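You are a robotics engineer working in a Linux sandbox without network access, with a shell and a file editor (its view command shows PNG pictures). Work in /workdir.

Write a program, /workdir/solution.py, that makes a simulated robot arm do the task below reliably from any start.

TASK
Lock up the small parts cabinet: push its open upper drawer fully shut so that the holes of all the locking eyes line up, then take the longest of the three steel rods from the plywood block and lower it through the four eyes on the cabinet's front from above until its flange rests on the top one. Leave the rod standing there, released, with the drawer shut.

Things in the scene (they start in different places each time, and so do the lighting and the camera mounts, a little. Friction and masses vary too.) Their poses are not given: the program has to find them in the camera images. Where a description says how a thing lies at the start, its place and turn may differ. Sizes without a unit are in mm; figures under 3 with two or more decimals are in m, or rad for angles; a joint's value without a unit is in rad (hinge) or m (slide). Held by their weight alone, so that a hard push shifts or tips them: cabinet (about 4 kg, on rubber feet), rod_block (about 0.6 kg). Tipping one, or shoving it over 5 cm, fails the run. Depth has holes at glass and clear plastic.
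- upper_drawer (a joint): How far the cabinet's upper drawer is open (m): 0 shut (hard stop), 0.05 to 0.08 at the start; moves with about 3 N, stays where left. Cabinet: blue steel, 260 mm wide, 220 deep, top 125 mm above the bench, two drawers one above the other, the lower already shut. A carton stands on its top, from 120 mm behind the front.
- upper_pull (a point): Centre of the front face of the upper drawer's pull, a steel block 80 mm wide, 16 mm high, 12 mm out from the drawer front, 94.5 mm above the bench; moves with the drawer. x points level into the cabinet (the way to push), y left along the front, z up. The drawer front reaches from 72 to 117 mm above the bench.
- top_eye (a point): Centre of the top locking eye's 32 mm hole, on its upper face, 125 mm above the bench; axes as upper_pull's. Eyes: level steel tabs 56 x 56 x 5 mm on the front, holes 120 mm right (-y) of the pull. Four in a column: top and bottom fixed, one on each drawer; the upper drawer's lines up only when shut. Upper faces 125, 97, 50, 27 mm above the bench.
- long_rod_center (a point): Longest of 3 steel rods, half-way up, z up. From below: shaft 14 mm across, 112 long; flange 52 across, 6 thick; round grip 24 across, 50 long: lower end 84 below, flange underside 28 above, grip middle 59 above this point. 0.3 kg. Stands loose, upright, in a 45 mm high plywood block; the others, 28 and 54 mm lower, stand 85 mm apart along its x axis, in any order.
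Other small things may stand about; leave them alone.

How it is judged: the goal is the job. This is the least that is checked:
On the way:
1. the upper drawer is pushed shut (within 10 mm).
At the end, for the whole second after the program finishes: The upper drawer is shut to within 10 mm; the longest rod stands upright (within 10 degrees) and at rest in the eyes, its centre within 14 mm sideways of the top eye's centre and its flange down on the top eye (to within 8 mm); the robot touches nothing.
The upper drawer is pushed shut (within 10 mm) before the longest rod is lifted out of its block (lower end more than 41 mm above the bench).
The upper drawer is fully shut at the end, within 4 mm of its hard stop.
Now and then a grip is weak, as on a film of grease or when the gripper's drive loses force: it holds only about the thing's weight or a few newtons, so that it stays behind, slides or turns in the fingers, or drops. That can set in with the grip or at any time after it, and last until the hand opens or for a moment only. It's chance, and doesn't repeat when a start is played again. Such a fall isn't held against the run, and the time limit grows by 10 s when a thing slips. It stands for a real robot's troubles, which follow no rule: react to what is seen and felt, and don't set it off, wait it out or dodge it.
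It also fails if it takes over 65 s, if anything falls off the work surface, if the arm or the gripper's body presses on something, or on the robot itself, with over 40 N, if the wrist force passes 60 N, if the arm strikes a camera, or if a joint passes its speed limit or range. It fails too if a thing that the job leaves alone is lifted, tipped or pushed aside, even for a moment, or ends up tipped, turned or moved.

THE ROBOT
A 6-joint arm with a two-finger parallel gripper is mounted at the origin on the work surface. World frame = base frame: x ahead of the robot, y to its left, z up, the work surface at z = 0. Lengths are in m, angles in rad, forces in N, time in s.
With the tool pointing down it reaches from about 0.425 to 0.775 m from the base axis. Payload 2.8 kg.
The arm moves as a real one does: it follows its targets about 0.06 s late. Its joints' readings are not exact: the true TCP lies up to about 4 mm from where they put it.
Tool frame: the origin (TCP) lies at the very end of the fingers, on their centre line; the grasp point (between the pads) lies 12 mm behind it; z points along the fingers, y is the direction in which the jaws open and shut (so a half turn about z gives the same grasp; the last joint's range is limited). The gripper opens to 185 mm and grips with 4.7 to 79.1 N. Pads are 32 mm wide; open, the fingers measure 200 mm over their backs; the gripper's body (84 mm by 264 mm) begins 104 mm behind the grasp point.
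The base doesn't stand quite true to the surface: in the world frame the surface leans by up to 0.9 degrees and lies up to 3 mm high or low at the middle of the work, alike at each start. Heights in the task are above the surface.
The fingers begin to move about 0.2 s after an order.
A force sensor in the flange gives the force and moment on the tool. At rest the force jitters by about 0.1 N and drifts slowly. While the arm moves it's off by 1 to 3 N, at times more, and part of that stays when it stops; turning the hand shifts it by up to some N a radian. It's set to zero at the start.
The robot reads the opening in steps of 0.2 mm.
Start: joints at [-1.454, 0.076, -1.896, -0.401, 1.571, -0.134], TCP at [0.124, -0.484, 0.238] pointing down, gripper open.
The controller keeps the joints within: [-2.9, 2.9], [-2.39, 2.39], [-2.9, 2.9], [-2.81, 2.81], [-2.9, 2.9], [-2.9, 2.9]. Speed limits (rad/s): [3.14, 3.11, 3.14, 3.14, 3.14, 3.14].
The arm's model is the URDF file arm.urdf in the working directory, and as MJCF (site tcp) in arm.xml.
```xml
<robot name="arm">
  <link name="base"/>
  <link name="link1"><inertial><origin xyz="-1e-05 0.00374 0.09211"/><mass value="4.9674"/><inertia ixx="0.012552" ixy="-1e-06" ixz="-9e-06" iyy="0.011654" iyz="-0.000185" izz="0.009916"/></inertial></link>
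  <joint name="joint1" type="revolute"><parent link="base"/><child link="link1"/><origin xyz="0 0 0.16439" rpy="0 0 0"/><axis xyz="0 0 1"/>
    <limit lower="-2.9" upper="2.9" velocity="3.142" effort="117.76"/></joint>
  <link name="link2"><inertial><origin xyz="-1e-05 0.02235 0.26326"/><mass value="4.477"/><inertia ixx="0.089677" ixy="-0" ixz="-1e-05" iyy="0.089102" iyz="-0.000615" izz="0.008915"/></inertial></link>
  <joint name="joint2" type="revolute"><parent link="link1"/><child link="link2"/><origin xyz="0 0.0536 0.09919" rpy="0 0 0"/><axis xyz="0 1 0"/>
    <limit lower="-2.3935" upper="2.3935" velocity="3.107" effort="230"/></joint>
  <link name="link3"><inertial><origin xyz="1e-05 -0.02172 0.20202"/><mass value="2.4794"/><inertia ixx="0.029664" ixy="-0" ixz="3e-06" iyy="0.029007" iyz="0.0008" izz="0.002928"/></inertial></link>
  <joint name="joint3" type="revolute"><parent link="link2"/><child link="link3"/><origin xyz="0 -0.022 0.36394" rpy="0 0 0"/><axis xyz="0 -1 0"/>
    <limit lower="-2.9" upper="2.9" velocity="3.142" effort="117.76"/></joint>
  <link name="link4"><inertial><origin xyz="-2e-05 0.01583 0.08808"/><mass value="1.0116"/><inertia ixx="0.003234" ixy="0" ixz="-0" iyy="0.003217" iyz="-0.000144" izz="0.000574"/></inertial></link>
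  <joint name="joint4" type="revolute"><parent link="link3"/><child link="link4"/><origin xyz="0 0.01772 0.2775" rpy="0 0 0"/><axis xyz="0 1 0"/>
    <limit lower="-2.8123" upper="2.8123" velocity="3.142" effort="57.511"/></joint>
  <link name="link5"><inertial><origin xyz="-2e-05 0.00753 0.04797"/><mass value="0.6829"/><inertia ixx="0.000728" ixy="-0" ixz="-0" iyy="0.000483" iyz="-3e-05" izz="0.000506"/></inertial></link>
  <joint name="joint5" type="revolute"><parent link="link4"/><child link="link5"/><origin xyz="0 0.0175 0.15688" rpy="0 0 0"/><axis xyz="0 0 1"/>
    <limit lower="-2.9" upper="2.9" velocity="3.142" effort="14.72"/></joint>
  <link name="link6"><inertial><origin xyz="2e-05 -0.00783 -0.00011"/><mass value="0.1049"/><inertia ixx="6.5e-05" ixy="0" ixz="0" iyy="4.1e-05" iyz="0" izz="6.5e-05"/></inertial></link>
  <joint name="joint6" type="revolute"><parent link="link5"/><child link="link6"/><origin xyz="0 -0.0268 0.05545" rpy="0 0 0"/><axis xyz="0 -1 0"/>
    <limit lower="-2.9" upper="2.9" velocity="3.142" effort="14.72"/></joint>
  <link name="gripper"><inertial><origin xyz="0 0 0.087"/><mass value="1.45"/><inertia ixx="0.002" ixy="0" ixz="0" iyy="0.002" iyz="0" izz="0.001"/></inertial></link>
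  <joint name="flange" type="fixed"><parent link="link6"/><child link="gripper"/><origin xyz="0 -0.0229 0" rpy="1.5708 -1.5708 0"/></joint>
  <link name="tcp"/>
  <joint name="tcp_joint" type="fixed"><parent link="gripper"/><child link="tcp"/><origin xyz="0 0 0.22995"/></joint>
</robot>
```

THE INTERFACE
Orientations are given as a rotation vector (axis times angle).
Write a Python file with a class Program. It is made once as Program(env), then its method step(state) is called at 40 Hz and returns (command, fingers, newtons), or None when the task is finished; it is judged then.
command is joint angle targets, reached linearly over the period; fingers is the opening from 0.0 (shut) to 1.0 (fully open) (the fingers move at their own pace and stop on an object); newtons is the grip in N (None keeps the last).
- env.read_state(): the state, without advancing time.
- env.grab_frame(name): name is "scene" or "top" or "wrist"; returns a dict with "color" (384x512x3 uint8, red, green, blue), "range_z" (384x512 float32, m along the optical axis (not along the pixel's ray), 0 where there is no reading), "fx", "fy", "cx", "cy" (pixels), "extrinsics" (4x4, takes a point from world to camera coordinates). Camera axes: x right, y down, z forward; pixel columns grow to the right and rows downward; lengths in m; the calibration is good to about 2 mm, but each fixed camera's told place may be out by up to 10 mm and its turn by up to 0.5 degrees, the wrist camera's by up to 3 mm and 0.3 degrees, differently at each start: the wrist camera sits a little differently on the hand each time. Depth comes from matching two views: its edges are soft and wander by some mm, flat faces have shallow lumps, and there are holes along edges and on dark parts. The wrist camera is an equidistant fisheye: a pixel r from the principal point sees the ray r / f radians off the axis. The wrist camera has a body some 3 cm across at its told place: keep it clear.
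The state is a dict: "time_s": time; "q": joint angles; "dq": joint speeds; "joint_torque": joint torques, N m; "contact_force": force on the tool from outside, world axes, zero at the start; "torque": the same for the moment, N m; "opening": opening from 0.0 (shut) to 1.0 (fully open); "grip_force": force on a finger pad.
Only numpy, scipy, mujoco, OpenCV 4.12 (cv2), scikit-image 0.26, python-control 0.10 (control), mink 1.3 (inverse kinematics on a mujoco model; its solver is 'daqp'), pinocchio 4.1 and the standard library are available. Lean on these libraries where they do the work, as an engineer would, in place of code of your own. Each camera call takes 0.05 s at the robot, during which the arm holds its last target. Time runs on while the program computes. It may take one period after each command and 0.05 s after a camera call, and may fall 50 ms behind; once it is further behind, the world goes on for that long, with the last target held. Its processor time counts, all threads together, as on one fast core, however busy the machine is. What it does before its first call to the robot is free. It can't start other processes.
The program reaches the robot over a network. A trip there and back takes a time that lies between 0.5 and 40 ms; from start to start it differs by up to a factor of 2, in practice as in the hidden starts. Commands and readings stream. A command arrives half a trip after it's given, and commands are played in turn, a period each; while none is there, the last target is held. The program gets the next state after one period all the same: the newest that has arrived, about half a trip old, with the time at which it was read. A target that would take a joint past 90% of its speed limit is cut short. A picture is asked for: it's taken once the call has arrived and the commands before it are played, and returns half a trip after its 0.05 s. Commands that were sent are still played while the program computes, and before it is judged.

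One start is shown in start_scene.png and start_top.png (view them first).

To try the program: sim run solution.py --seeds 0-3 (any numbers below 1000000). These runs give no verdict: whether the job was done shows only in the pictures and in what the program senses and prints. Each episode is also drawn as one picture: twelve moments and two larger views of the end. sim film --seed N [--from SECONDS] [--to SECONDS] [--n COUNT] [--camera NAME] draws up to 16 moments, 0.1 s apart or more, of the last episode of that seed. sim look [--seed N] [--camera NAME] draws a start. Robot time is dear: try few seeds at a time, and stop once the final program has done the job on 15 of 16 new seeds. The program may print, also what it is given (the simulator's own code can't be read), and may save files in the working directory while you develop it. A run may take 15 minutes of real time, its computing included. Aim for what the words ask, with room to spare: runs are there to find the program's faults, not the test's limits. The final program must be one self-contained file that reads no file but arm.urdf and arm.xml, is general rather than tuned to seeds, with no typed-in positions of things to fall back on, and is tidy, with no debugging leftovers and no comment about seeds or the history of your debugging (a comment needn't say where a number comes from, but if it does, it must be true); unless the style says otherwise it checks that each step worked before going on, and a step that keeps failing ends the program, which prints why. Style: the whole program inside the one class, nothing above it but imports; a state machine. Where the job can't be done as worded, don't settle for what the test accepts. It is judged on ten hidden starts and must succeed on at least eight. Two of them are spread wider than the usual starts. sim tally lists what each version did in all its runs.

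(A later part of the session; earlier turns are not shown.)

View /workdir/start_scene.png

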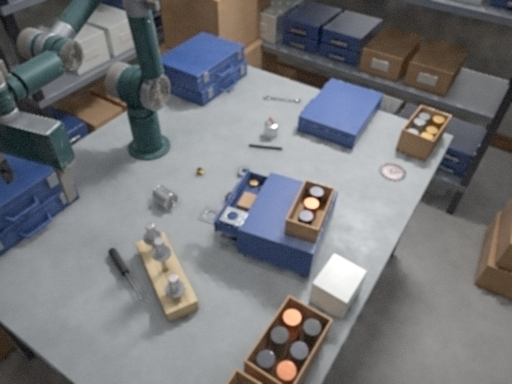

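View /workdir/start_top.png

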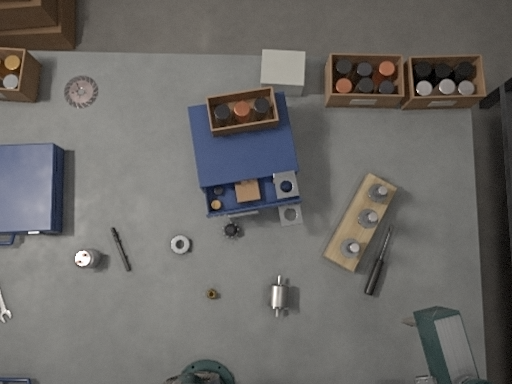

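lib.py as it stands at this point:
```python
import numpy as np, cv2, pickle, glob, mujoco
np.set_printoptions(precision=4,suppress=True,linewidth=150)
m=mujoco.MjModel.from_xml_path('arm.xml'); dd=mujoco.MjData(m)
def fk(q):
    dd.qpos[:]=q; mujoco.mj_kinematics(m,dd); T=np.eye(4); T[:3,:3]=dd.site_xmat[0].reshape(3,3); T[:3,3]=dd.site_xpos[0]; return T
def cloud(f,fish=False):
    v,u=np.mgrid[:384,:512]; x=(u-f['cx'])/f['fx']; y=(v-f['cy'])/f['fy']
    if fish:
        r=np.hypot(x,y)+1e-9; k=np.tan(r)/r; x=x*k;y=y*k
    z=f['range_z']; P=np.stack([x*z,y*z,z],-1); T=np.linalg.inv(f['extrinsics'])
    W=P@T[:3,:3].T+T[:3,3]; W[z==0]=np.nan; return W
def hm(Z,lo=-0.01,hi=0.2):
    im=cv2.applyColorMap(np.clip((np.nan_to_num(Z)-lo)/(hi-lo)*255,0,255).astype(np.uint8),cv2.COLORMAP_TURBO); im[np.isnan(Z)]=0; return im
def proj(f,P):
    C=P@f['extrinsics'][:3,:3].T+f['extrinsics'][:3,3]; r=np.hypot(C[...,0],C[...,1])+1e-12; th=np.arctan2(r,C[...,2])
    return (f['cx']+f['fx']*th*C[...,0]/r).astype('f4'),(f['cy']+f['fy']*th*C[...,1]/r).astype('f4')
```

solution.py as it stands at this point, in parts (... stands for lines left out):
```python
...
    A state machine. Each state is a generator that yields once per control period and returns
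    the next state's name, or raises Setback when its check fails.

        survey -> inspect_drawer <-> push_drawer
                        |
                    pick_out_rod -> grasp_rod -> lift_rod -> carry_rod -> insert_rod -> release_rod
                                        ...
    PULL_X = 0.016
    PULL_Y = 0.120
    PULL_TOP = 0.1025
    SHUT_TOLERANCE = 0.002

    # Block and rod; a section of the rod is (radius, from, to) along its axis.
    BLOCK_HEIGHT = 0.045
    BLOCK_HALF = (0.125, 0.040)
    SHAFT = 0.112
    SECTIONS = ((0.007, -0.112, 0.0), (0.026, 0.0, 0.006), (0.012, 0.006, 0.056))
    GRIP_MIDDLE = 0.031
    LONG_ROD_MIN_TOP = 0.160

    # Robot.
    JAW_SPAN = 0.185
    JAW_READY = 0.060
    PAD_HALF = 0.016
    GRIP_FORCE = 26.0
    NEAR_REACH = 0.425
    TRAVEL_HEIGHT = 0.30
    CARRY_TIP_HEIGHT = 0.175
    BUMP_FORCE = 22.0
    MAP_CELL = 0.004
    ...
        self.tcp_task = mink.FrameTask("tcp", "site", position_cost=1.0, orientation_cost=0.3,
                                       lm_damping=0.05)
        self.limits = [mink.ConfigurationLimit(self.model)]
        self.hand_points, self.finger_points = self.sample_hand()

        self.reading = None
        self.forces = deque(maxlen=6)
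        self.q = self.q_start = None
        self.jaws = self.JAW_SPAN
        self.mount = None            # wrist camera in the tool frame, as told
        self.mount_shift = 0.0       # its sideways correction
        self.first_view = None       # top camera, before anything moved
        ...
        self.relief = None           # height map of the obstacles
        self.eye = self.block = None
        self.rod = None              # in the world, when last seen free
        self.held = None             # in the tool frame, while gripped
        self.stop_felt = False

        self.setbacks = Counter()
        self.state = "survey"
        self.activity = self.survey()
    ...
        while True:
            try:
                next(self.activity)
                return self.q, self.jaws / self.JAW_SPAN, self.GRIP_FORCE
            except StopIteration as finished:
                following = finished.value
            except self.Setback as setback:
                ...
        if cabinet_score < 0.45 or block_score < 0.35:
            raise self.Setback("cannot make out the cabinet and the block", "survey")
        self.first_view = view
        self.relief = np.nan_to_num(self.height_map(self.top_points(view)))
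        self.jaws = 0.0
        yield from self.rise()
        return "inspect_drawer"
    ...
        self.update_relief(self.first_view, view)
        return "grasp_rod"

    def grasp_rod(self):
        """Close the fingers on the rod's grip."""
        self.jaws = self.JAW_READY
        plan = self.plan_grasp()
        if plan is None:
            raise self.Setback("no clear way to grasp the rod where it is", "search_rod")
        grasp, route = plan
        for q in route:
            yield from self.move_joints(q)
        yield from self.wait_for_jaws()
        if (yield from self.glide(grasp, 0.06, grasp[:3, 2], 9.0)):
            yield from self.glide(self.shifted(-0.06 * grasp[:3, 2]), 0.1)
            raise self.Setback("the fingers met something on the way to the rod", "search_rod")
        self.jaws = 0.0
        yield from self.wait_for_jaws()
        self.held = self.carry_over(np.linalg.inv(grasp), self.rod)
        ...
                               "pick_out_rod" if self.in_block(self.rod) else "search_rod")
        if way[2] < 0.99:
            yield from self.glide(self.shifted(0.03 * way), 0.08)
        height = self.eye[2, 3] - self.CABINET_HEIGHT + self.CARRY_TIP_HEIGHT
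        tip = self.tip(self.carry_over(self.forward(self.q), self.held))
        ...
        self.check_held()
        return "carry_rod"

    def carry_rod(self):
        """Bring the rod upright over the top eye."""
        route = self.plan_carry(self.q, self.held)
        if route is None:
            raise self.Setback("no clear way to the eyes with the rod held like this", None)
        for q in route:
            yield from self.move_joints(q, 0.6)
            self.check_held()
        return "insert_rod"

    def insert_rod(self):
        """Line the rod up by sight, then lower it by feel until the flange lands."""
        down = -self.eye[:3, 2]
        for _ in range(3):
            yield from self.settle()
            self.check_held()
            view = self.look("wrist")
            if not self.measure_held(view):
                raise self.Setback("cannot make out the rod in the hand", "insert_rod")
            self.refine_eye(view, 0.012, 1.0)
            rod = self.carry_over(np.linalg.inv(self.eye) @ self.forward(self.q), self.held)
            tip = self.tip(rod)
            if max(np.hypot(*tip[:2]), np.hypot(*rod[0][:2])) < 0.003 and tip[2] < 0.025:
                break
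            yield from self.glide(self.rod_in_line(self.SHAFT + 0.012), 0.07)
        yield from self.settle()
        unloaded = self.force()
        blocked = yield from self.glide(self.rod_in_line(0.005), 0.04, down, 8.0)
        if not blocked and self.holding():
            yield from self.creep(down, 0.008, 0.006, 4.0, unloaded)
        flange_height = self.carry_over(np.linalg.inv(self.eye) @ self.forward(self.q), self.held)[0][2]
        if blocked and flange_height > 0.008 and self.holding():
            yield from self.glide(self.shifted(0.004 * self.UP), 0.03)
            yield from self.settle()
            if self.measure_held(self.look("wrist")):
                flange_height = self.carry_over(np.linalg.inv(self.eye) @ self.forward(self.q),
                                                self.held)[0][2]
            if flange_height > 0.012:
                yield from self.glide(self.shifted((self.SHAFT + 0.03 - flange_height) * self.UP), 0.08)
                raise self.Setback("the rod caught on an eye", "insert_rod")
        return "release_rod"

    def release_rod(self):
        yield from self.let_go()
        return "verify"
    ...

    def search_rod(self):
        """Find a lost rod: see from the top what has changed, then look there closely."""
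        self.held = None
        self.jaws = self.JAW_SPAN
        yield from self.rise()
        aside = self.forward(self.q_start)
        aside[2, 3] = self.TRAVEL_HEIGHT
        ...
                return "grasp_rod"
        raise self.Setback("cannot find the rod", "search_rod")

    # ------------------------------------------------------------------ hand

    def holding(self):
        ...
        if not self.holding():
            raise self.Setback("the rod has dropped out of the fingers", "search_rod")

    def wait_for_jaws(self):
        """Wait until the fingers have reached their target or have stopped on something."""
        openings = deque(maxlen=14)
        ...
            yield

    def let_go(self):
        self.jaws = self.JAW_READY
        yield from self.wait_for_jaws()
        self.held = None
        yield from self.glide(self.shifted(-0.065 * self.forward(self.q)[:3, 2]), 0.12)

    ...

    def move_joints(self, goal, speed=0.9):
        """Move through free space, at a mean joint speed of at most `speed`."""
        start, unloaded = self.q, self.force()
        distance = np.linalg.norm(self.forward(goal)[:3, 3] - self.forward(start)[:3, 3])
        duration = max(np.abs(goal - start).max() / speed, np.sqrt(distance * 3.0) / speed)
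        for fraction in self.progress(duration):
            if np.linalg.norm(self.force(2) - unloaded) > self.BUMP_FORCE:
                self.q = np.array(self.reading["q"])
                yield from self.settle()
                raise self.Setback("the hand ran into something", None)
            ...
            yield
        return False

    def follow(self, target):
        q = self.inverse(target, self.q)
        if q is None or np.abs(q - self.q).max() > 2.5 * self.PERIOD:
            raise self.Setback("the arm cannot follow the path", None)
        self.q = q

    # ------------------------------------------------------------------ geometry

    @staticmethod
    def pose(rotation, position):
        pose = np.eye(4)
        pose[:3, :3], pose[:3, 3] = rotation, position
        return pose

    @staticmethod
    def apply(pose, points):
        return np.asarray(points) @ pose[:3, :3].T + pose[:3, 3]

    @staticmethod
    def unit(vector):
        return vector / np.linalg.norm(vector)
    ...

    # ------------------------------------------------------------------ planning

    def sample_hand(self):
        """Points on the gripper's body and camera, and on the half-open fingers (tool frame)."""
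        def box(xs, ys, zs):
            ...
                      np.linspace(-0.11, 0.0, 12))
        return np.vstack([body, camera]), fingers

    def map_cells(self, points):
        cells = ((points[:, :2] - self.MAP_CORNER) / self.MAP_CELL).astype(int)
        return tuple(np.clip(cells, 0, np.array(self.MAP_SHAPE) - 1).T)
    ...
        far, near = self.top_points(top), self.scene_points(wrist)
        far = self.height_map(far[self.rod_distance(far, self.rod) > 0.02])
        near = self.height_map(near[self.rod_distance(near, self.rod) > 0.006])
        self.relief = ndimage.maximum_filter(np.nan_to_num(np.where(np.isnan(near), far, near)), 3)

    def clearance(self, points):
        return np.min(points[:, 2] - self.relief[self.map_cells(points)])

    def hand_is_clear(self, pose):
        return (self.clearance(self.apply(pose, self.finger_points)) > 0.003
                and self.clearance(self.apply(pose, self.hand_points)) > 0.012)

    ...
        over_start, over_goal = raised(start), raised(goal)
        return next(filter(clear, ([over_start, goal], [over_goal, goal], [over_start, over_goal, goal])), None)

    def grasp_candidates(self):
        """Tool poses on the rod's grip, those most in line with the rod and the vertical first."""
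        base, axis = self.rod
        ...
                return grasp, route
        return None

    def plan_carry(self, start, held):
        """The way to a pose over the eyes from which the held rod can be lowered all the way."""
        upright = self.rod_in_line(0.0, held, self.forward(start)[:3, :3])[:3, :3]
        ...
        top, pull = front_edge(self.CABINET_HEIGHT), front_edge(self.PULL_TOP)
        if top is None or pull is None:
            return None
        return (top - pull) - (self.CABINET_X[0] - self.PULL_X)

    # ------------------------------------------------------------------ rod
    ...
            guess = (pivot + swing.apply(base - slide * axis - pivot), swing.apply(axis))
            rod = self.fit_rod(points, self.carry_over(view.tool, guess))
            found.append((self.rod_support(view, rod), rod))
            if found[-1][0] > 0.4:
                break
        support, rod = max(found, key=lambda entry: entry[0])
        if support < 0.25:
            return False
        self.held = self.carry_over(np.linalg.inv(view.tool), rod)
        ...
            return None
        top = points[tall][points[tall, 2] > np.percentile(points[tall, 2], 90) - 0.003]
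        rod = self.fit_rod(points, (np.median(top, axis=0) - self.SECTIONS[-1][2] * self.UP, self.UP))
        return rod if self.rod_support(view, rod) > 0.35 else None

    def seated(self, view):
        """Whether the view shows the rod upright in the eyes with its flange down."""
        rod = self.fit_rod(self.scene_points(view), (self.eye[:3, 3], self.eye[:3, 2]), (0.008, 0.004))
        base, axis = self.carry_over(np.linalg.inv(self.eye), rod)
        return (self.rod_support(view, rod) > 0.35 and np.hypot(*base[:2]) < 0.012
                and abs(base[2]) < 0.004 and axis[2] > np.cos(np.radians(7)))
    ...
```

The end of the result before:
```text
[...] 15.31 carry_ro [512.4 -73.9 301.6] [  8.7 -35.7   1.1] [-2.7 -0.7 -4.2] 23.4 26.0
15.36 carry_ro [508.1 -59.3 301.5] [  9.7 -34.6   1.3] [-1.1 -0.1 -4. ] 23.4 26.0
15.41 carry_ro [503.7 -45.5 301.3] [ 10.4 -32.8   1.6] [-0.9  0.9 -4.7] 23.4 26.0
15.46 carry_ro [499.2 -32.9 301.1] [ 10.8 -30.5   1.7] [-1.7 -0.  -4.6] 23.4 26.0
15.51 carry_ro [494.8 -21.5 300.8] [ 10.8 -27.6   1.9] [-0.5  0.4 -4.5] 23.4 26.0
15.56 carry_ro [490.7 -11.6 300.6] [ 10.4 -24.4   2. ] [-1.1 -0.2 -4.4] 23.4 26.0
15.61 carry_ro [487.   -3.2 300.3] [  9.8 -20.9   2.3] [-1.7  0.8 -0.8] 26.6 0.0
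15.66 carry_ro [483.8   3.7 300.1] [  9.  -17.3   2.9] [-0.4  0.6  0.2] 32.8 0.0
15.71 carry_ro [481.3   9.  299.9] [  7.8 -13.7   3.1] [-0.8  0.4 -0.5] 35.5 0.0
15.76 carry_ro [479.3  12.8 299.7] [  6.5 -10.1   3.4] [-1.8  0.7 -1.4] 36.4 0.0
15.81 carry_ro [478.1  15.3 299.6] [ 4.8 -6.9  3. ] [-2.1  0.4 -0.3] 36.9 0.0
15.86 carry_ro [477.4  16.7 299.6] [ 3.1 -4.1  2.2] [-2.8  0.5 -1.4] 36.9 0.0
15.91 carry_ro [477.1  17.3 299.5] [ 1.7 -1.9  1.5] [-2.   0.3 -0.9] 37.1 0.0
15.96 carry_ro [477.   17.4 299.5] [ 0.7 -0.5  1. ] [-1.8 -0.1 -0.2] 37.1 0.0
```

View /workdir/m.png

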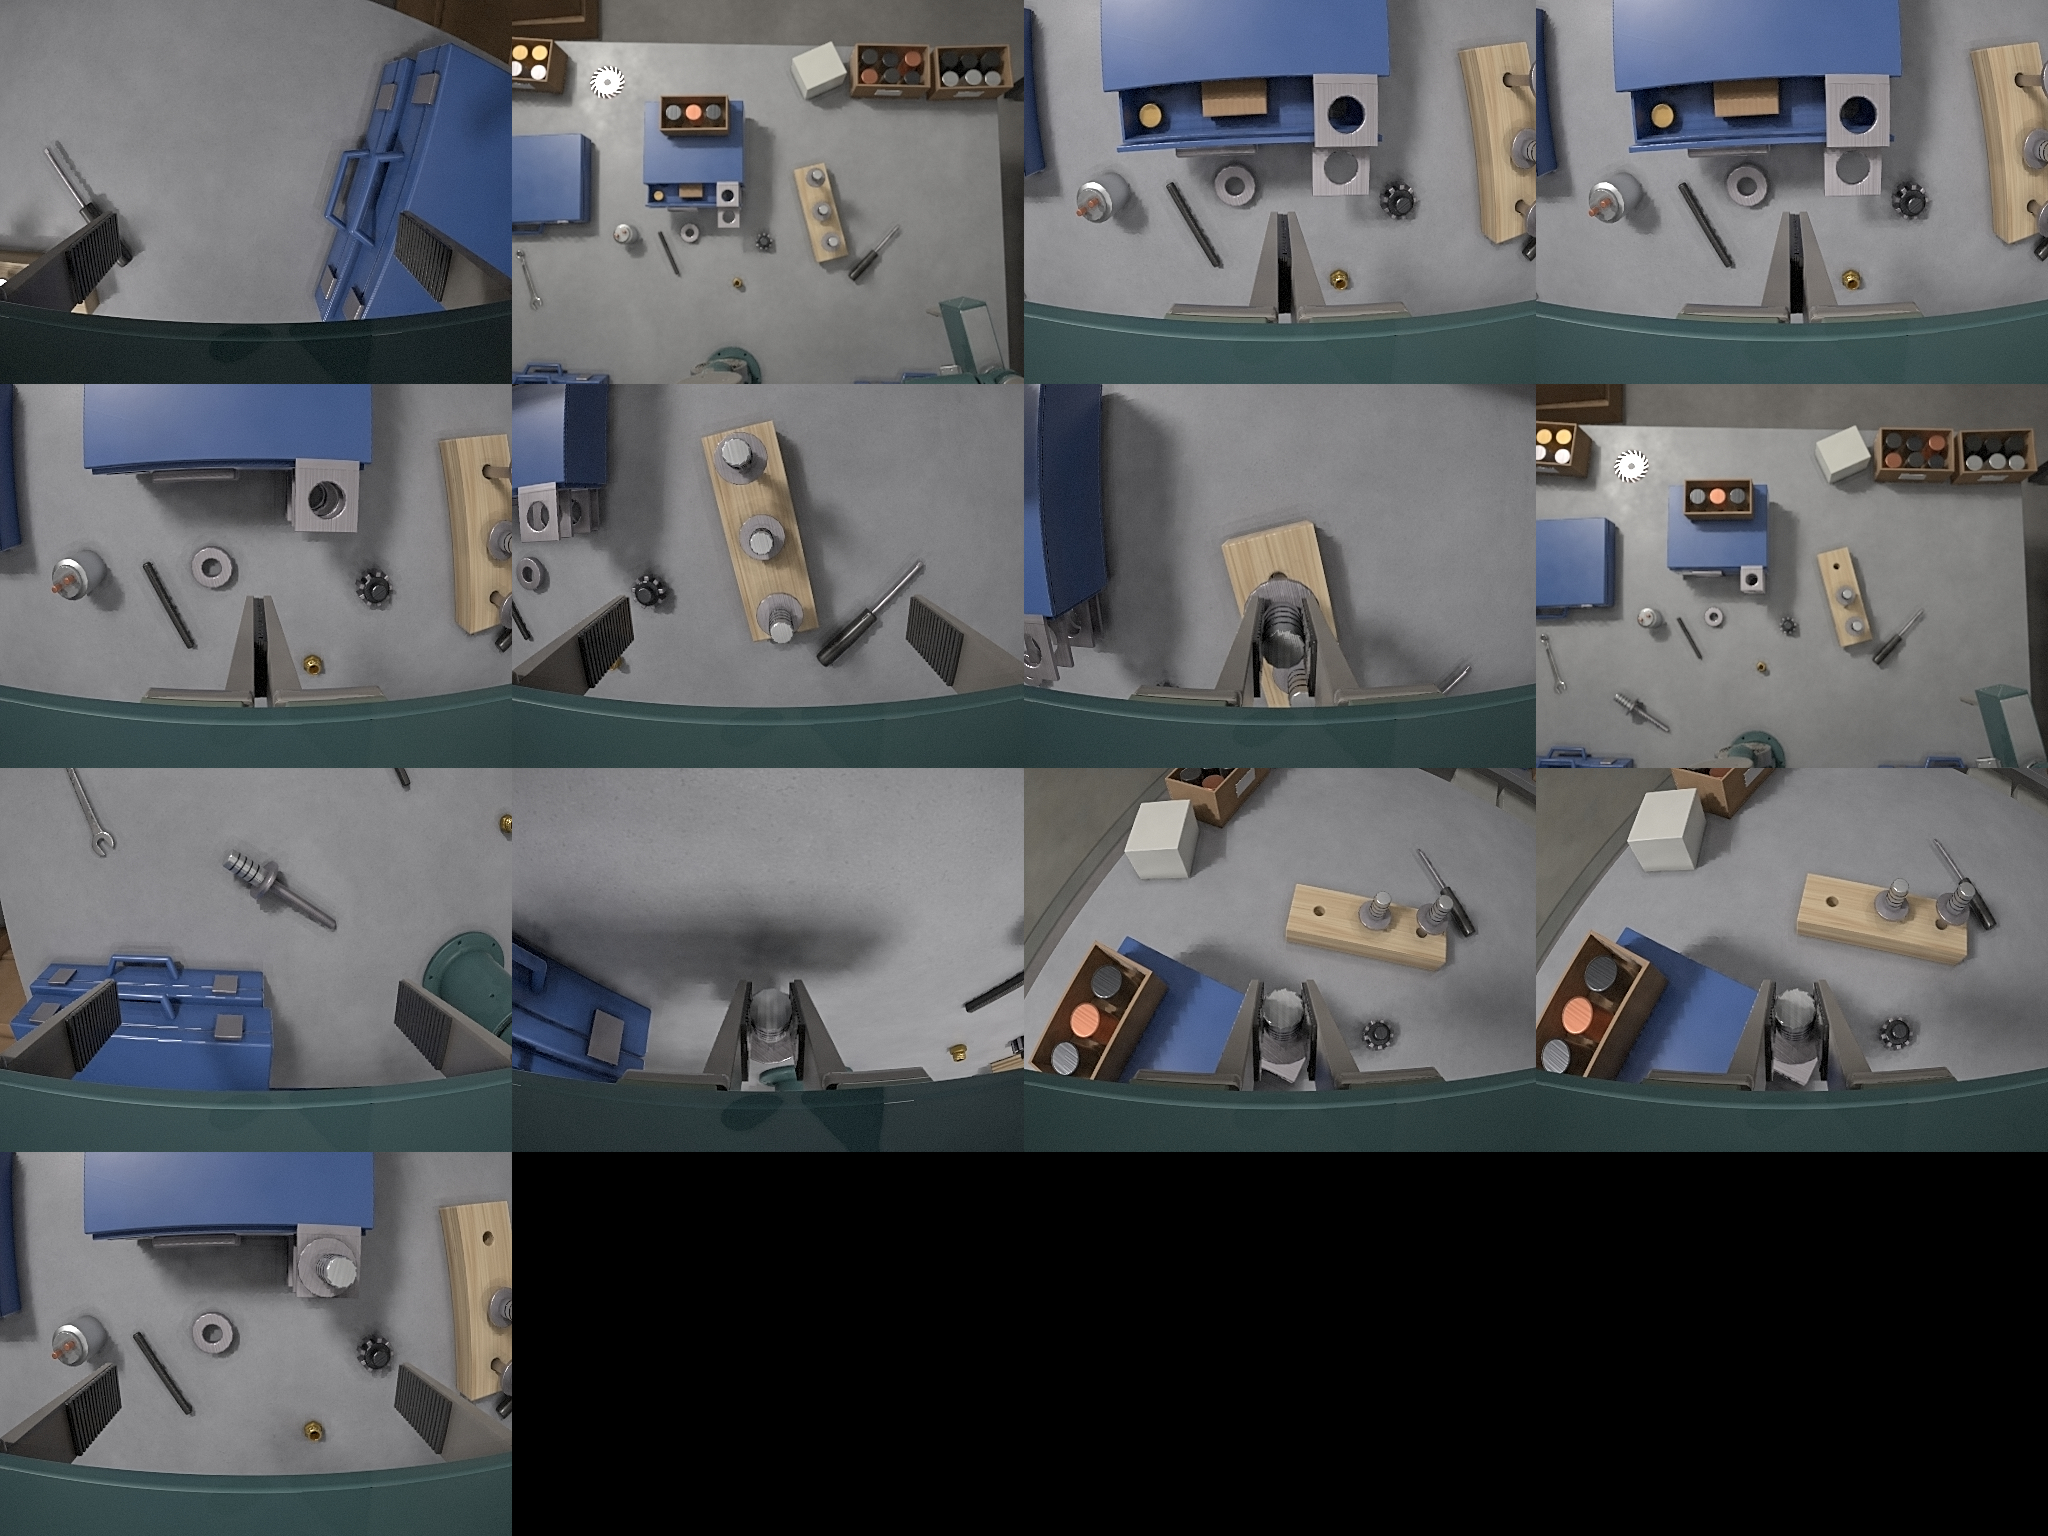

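```bash
cd /workdir; python - <<'E'
s=open('solution.py').read()
def rep(a,b):
    global s
    assert s.count(a)==1,(s.count(a),a); s=s.replace(a,b)
def between(a,b,new):
    global s
    i=s.index(a); j=s.index(b,i); s=s[:i]+new+s[j:]
between("        survey -> inspect_drawer","    Poses are","""        survey -> inspect_drawer -> push_drawer -> inspect_drawer -> pick_out_rod -> grasp_rod
        -> lift_rod -> carry_rod -> insert_rod -> release_rod -> verify

    A rod that slips away is found again by search_rod, which leads back to grasp_rod. If its grip
    cannot be reached where it lies, lay_out_rod first moves it to a free place.

""")
rep("    SHUT_TOLERANCE = 0.002\n","    PULL_STANDOUT = 0.0165  # of the shut drawer's pull from the top's edge, in the depth image\n    SHUT_TOLERANCE = 0.0025\n")
rep("(top - pull) - (self.CABINET_X[0] - self.PULL_X)","top - pull - self.PULL_STANDOUT")
rep("    JAW_READY = 0.060\n","    JAW_GAPS = (0.060, 0.038)\n")
rep("    GRIP_FORCE = 26.0\n","    GRIP_FORCE = 30.0\n    INSERT_GRIP_FORCE = 15.0  # lets a jammed rod slide before the wrist is overloaded\n")
rep("    GRIP_MIDDLE = 0.031\n","    GRIP_MIDDLE = 0.031\n    GRIP_WIDTH = 0.024\n    SHAFT_WIDTH = 0.014\n")
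rep("        self.hand_points, self.finger_points = self.sample_hand()\n","""        self.body_points = np.vstack([
            self.lattice((-0.05, 0.0, 0.05), np.linspace(-0.14, 0.14, 15), np.linspace(-0.23, -0.11, 5)),
            self.lattice((0.06, 0.1), (-0.025, 0.025), (-0.235, -0.185))])  # gripper, wrist camera
        self.finger_points = {
            gap: self.lattice((-0.017, 0.0, 0.017), np.outer((-1, 1), (0.012, gap / 2, gap / 2 + 0.01)).ravel(),
                              np.linspace(-0.11, 0.0, 12))
            for gap in self.JAW_GAPS}
""")
rep("deque(maxlen=6)","deque(maxlen=20)")
between("        self.mount = None ","        self.setbacks =","""        self.newtons = self.GRIP_FORCE
        self.jaw_gap = self.JAW_GAPS[0]  # opening around the rod, before and after gripping
        self.held_width = self.GRIP_WIDTH
        self.mount = None                # wrist camera in the tool frame, as told
        self.mount_shift = 0.0           # its sideways correction
        self.first_view = None           # top camera, before anything moved
        self.top_shift = np.zeros(3)     # top camera's error, from the wrist camera
        self.relief = None               # height map of the obstacles
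        self.room = None                 # map of the distance to anything but bare bench
        self.eye = self.block = None
        self.opening = None
        self.stop_felt = False
        self.rod = None                  # in the world, when last seen free
        self.held = None                 # in the tool frame, while gripped

""")
rep("self.JAW_SPAN, self.GRIP_FORCE\n","self.JAW_SPAN, self.newtons\n")
rep("        self.relief = np.nan_to_num(self.height_map(self.top_points(view)))\n","")
between("    def grasp_rod(self):","    def carry_rod",'''    def grasp_rod(self):
        """Close the fingers on the rod's grip, in a way that allows inserting it."""
        middle = self.rod[0] + self.GRIP_MIDDLE * self.rod[1]
        plan = self.plan_grasp(self.grasps(middle, (0, 35, 50, 65, 80), 0.017), self.plan_carry)
        if plan is None:
            raise self.Setback("no clear way to the rod's grip", "lay_out_rod")
        yield from self.take_hold(*plan, self.GRIP_WIDTH)
        return "lift_rod"

    def lift_rod(self):
        yield from self.lift()
        return "carry_rod"

''')
between("    def insert_rod(self):","    def release_rod",'''    def insert_rod(self):
        """Line the rod up by sight, then lower it by feel until the flange lands."""
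        down = -self.eye[:3, 2]
        for _ in range(3):
            yield from self.settle()
            self.check_held()
            view = self.look("wrist")
            if not self.measure_held(view):
                raise self.Setback("cannot make out the rod in the hand", "insert_rod")
            self.refine_eye(view, 0.012, 1.0)
            rod = self.held_over_eye()
            tip = self.tip(rod)
            if max(np.hypot(*tip[:2]), np.hypot(*rod[0][:2])) < 0.003 and tip[2] < 0.025:
                break
            yield from self.glide(self.rod_in_line(self.SHAFT + 0.012), 0.07)
        self.newtons = self.INSERT_GRIP_FORCE
        yield from self.settle()
        unloaded = self.force()
        if (yield from self.glide(self.rod_in_line(0.005), 0.04, down, 8.0)):
            yield from self.glide(self.shifted(-0.004 * down), 0.03)
            yield from self.settle()
            self.measure_held(self.look("wrist"))
            height = self.held_over_eye()[0][2]
            if height > 0.015:
                yield from self.glide(self.shifted((height - self.SHAFT - 0.02) * down), 0.08)
                raise self.Setback("the rod caught on an eye", "insert_rod")
        yield from self.creep(down, self.held_over_eye()[0][2] + 0.003, 0.006, 4.0, unloaded)
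        return "release_rod"

''')
rep('''        self.held = None
        self.jaws = self.JAW_SPAN
        yield from self.rise()
''','''        self.held = None
        yield from self.rise()
        self.jaws = self.JAW_SPAN
''')
between("    # ------------------------------------------------------------------ hand","    def wait_for_jaws",'''    def lay_out_rod(self):
        """Take an awkwardly placed rod by its shaft and lay it on bare bench."""
        base, axis = self.rod
        grasps = [grasp for along in (0.024, 0.045, 0.07)
                  for grasp in self.grasps(base - along * axis, (90,), 0.014)]
        plan = self.plan_grasp(grasps, self.plan_lay_out)
        if plan is None:
            raise self.Setback("no clear way to the rod's shaft either", "search_rod")
        yield from self.take_hold(*plan, self.SHAFT_WIDTH)
        yield from self.lift()
        plan = self.plan_lay_out(self.q, self.held)
        if plan is None:
            raise self.Setback("no free place to lay the rod", None)
        resting, route = plan
        for q in route:
            yield from self.move_joints(q, 0.7)
        yield from self.glide(self.shifted(0.008 * self.UP, resting), 0.12, -self.UP, 10.0)
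        yield from self.settle()
        yield from self.creep(-self.UP, 0.012, 0.012, 2.5, self.force())
        yield from self.let_go()
        return "search_rod"

    # ------------------------------------------------------------------ hand

    def take_hold(self, grasp, route, width):
        """Go to a grasp, correct it by a last look, and close on a part `width` across."""
        self.jaws, self.newtons, self.held_width = self.jaw_gap, self.GRIP_FORCE, width
        for q in route:
            yield from self.move_joints(q)
        yield from self.wait_for_jaws()
        yield from self.settle()
        view = self.look("wrist")
        rod = self.fit_rod(self.scene_points(view), self.rod)
        along = (grasp[:3, 3] - self.rod[0]) @ self.rod[1]
        shift = rod[0] - self.rod[0] + along * (rod[1] - self.rod[1])
        if self.rod_support(view, rod) < self.MIN_SUPPORT or np.linalg.norm(shift) > 0.012:
            raise self.Setback("the rod has moved", "search_rod")
        self.rod, grasp = rod, self.shifted(shift, grasp)
        yield from self.glide(self.shifted(shift), 0.05)
        if (yield from self.glide(grasp, 0.05, grasp[:3, 2], 9.0)):
            yield from self.glide(self.shifted(-0.06 * grasp[:3, 2]), 0.1)
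            raise self.Setback("the fingers met something on the way to the rod", "search_rod")
        self.jaws = 0.0
        yield from self.wait_for_jaws()
        if not self.holding():
            yield from self.let_go()
            raise self.Setback("the fingers did not close on the rod", "search_rod")
        self.held = self.carry_over(np.linalg.inv(grasp), self.rod)

    def lift(self):
        """Lift a little, check that the rod came along, then lift it clear."""
        way = self.rod[1] if self.rod[1][2] > 0.8 else self.UP
        gripped_at, expected = self.forward(self.q), self.held
        snagged = yield from self.glide(self.shifted(0.02 * way), 0.04, way, 15.0)
        yield from self.settle()
        seen = self.measure_held(self.look("wrist"))
        slid = np.linalg.norm(self.held[0] - expected[0]) if seen else 0.02
        if snagged or slid > 0.007:
            if not snagged:
                yield from self.glide(self.shifted(min(slid, 0.02) * way, gripped_at), 0.02, -way, 6.0)
            yield from self.let_go()
            raise self.Setback("the rod did not come up with the hand",
                               "pick_out_rod" if self.in_block(self.rod) else "search_rod")
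        if 0.8 < way[2] < 0.995:
            yield from self.glide(self.shifted(0.03 * way), 0.08)
        rod = self.carry_over(self.forward(self.q), self.held)
        yield from self.glide(self.shifted(self.lift_needed(rod) * self.UP), 0.13)

    def lift_needed(self, rod):
        lowest = min(self.tip(rod)[2], rod[0][2] - 0.03)
        return max(self.eye[2, 3] - self.CABINET_HEIGHT + self.CARRY_HEIGHT - lowest, 0.0)

    def holding(self):
        return abs(self.reading["opening"] * self.JAW_SPAN - self.held_width) < 0.004

    def check_held(self):
        """Stop at once if a rod that should be in the fingers is not."""
        if self.held is not None and not self.holding():
            self.q = np.array(self.reading["q"])
            raise self.Setback("the rod has dropped out of the fingers", "search_rod")

    def held_over_eye(self):
        return self.carry_over(np.linalg.inv(self.eye) @ self.forward(self.q), self.held)

''')
s=s.replace("CARRY_TIP_HEIGHT","CARRY_HEIGHT")
rep("    CARRY_HEIGHT = 0.175\n","    CARRY_HEIGHT = 0.175  # of the carried rod's lowest point\n")
rep("        self.jaws = self.JAW_READY\n        yield from self.wait_for_jaws()\n        self.held = None\n","        self.jaws, self.held = self.jaw_gap, None\n        yield from self.wait_for_jaws()\n")
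rep("start, unloaded = self.q, self.force()","start = self.q")
rep("np.linalg.norm(self.force(2) - unloaded) > self.BUMP_FORCE:\n                self.q","np.linalg.norm(self.force(2) - self.forces[0]) > self.BUMP_FORCE:\n                self.q")
rep("    def follow(self, target):\n","    def follow(self, target):\n        self.check_held()\n")
between("    def sample_hand(self):","    def map_cells","")
rep("    @staticmethod\n    def unit(","    @staticmethod\n    def lattice(xs, ys, zs):\n        return np.array(list(product(xs, ys, zs)))\n\n    @staticmethod\n    def unit(")
rep("        self.relief = ndimage.maximum_filter(np.nan_to_num(np.where(np.isnan(near), far, near)), 3)\n",
"""        relief = np.where(np.isnan(near), far, near)
        self.relief = ndimage.maximum_filter(np.nan_to_num(relief), 3)
        bare = ndimage.binary_closing(~np.isnan(relief), iterations=2) & (self.relief < self.top_shift[2] + 0.012)
        self.room = ndimage.distance_transform_edt(bare) * self.MAP_CELL
""")
rep("self.apply(pose, self.finger_points))","self.apply(pose, self.finger_points[self.jaw_gap]))")
s=s.replace("self.hand_points","self.body_points")
between("    def grasp_candidates(self):","    def plan_carry",'''    def grasps(self, centre, slants, reach):
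        """Tool poses at a point of the rod's axis, best first: in line with the rod, and upright.

        `slants` are angles between fingers and rod, in degrees; the fingertips go about `reach`
        past the point.
        """
        axis = self.eye[:3, 2] if self.rod[1][2] > 0.99 else self.rod[1]
        first, second = self.across(axis)
        ranked = []
        for slant, roll, flip in product(np.radians(slants), np.radians(np.arange(0, 360, 20)), (1, -1)):
            side = np.cos(roll) * first + np.sin(roll) * second
            z = -np.cos(slant) * axis - np.sin(slant) * side
            y = flip * np.cross(side, axis)
            x = np.cross(y, z)
            if z[2] < -0.45:
                cost = (slant + 0.4 * np.arccos(max(z[2], -1.0) * -1) + abs(y[2])
                        - 0.1 * x @ self.eye[:3, 0] - 0.4 * x[2])
                ranked.append((cost, self.pose(np.c_[x, y, z], centre + (reach - 0.004 * np.sin(slant)) * z)))
        return [pose for _, pose in sorted(ranked, key=lambda entry: entry[0])]

    def plan_grasp(self, grasps, plan_onward):
        """The first grasp that is clear and can be gone on from, and the way to it; sets the jaws' gap."""
        for grasp, self.jaw_gap in product(grasps, self.JAW_GAPS):
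            approach = self.shifted(-0.06 * grasp[:3, 2], grasp)
            if not (self.hand_is_clear(grasp) and self.hand_is_clear(approach)):
                continue
            q_grasp = self.inverse(grasp)
            if q_grasp is None or not self.arm_is_clear(q_grasp):
                continue
            q_approach = self.inverse(approach, q_grasp)
            q_lifted = self.inverse(self.shifted((self.lift_needed(self.rod) + 0.01) * self.UP, grasp), q_grasp)
            if q_approach is None or q_lifted is None:
                continue
            route = self.route(self.q, q_approach)
            held = self.carry_over(np.linalg.inv(grasp), self.rod)
            if route is not None and plan_onward(q_lifted, held) is not None:
                return grasp, route
        return None

    def plan_lay_out(self, start, held):
        """Tool pose that lays the held rod on bare bench, across the arm, and the way to above it."""
        slope = np.arctan2(self.SECTIONS[1][0] - self.SECTIONS[0][0], self.SHAFT)
        here = self.forward(start)[:3, 3]
        spots = []
        for radius, bearing, sign in product((0.45, 0.5, 0.55, 0.6), np.radians(np.arange(-70, 71, 5)), (1, -1)):
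            outward = np.array([np.cos(bearing), np.sin(bearing), 0.0])
            along = sign * np.cross(self.UP, outward)
            base = radius * outward + (self.top_shift[2] + self.SECTIONS[1][0]) * self.UP
            room = self.room[self.map_cells(base + np.linspace(-0.09, 0.07, 9)[:, None] * along)].min()
            if room > 0.035:
                cost = np.linalg.norm(base - here) - 8.0 * min(room, 0.09)
                spots.append((cost, base, np.cos(slope) * along + np.sin(slope) * self.UP))
        for _, base, axis in sorted(spots, key=lambda spot: spot[0])[:12]:
            turn, _ = Rotation.align_vectors([axis, -self.UP], [held[1], [0.0, 0.0, 1.0]], weights=[np.inf, 1.0])
            resting = self.pose(turn.as_matrix(), base - turn.apply(held[0]))
            q_resting = self.inverse(resting)
            if q_resting is None:
                continue
            q_over = self.inverse(self.shifted(0.15 * self.UP, resting), q_resting)
            route = None if q_over is None else self.route(start, q_over, held)
            if route is not None:
                return resting, route
        return None

''')
s=s.replace("np.arccos(max(z[2], -1.0) * -1)","np.arccos(min(-z[2], 1.0))")
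rep("    LONG_ROD_MIN_TOP = 0.160\n","    LONG_ROD_MIN_TOP = 0.160\n    MIN_SUPPORT = 0.35  # least share of a fitted rod that the depth image must confirm\n")
s=s.replace("rod) > 0.35","rod) > self.MIN_SUPPORT").replace("if found[-1][0] > 0.4:","if found[-1][0] > 0.62:").replace("if support < 0.25:","if support < self.MIN_SUPPORT:")
rep('''        for q in route:
            yield from self.move_joints(q, 0.6)
            self.check_held()
''','''        for q in route:
            yield from self.move_joints(q, 0.6)
        self.check_held()
''')
open('solution.py','w').write(s)
E
cat > replay.py <<'E'
from lib import *
import time, solution, sys
class Env:
    def grab_frame(s,n): return s.f
def load(tag):
    fr,log=pickle.load(open(glob.glob(f'data/r_{tag}*')[0],'rb')); e=Env(); p=solution.Program(e)
    def view(i):
        n,state,p.reading,e.f,d=fr[i]; p.__dict__.update(d); return p.look(n)
    p.first_view=view(1); return p,fr,view
E
cat > t4.py <<'E'
from replay import *
p,fr,view=load('1799214252.37'); print([(i,f[0],f[1]) for i,f in enumerate(fr)])
top=view(7); v=view(8); pl=p.changed_places(top); print(pl); p.rod=p.stray_rod(v,pl[0]); print(p.rod); p.update_relief(top,v)
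t=time.process_time(); b,a=p.rod
print(p.plan_grasp(p.grasps(b+.031*a,(0,35,50,65,80),.017),p.plan_carry),time.process_time()-t)
print(p.plan_grasp([g for al in (.024,.045,.07) for g in p.grasps(b-al*a,(90,),.014)],p.plan_lay_out),p.jaw_gap,time.process_time()-t)
cv2.imwrite('m.png',cv2.resize(np.hstack([hm(p.relief[::-1,::-1],-.01,.1),hm(p.room[::-1,::-1],0,.12)]),None,fx=2,fy=2))
E
export OMP_NUM_THREADS=1 OPENBLAS_NUM_THREADS=1; python t4.py
```

View /workdir/m.png

```text
[(0, 'wrist', 'survey'), (1, 'top', 'survey'), (2, 'wrist', 'inspect_drawer'), (3, 'wrist', 'inspect_drawer'), (4, 'wrist', 'inspect_drawer'), (5, 'wrist', 'pick_out_rod'), (6, 'wrist', 'lift_rod'), (7, 'top', 'search_rod'), (8, 'wrist', 'search_rod'), (9, 'top', 'search_rod'), (10, 'wrist', 'search_rod'), (11, 'top', 'search_rod'), (12, 'wrist', 'search_rod'), (13, 'top', 'search_rod'), (14, 'wrist', 'search_rod')]
[array([0.577 , 0.1702, 0.0964])]
None
Traceback (most recent call last):
  File "/workdir/t4.py", line 3, in <module>
    top=view(7); v=view(8); pl=p.changed_places(top); print(pl); p.rod=p.stray_rod(v,pl[0]); print(p.rod); p.update_relief(top,v)
                                                                                                           ~~~~~~~~~~~~~~~^^^^^^^
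  File "/workdir/solution.py", line 599, in update_relief
    far = self.height_map(far[self.rod_distance(far, self.rod) > 0.02])
                              ~~~~~~~~~~~~~~~~~^^^^^^^^^^^^^^^
  File "/workdir/solution.py", line 883, in rod_distance
    offsets = points - rod[0]
                       ~~~^^^
TypeError: 'NoneType' object is not subscriptable
```

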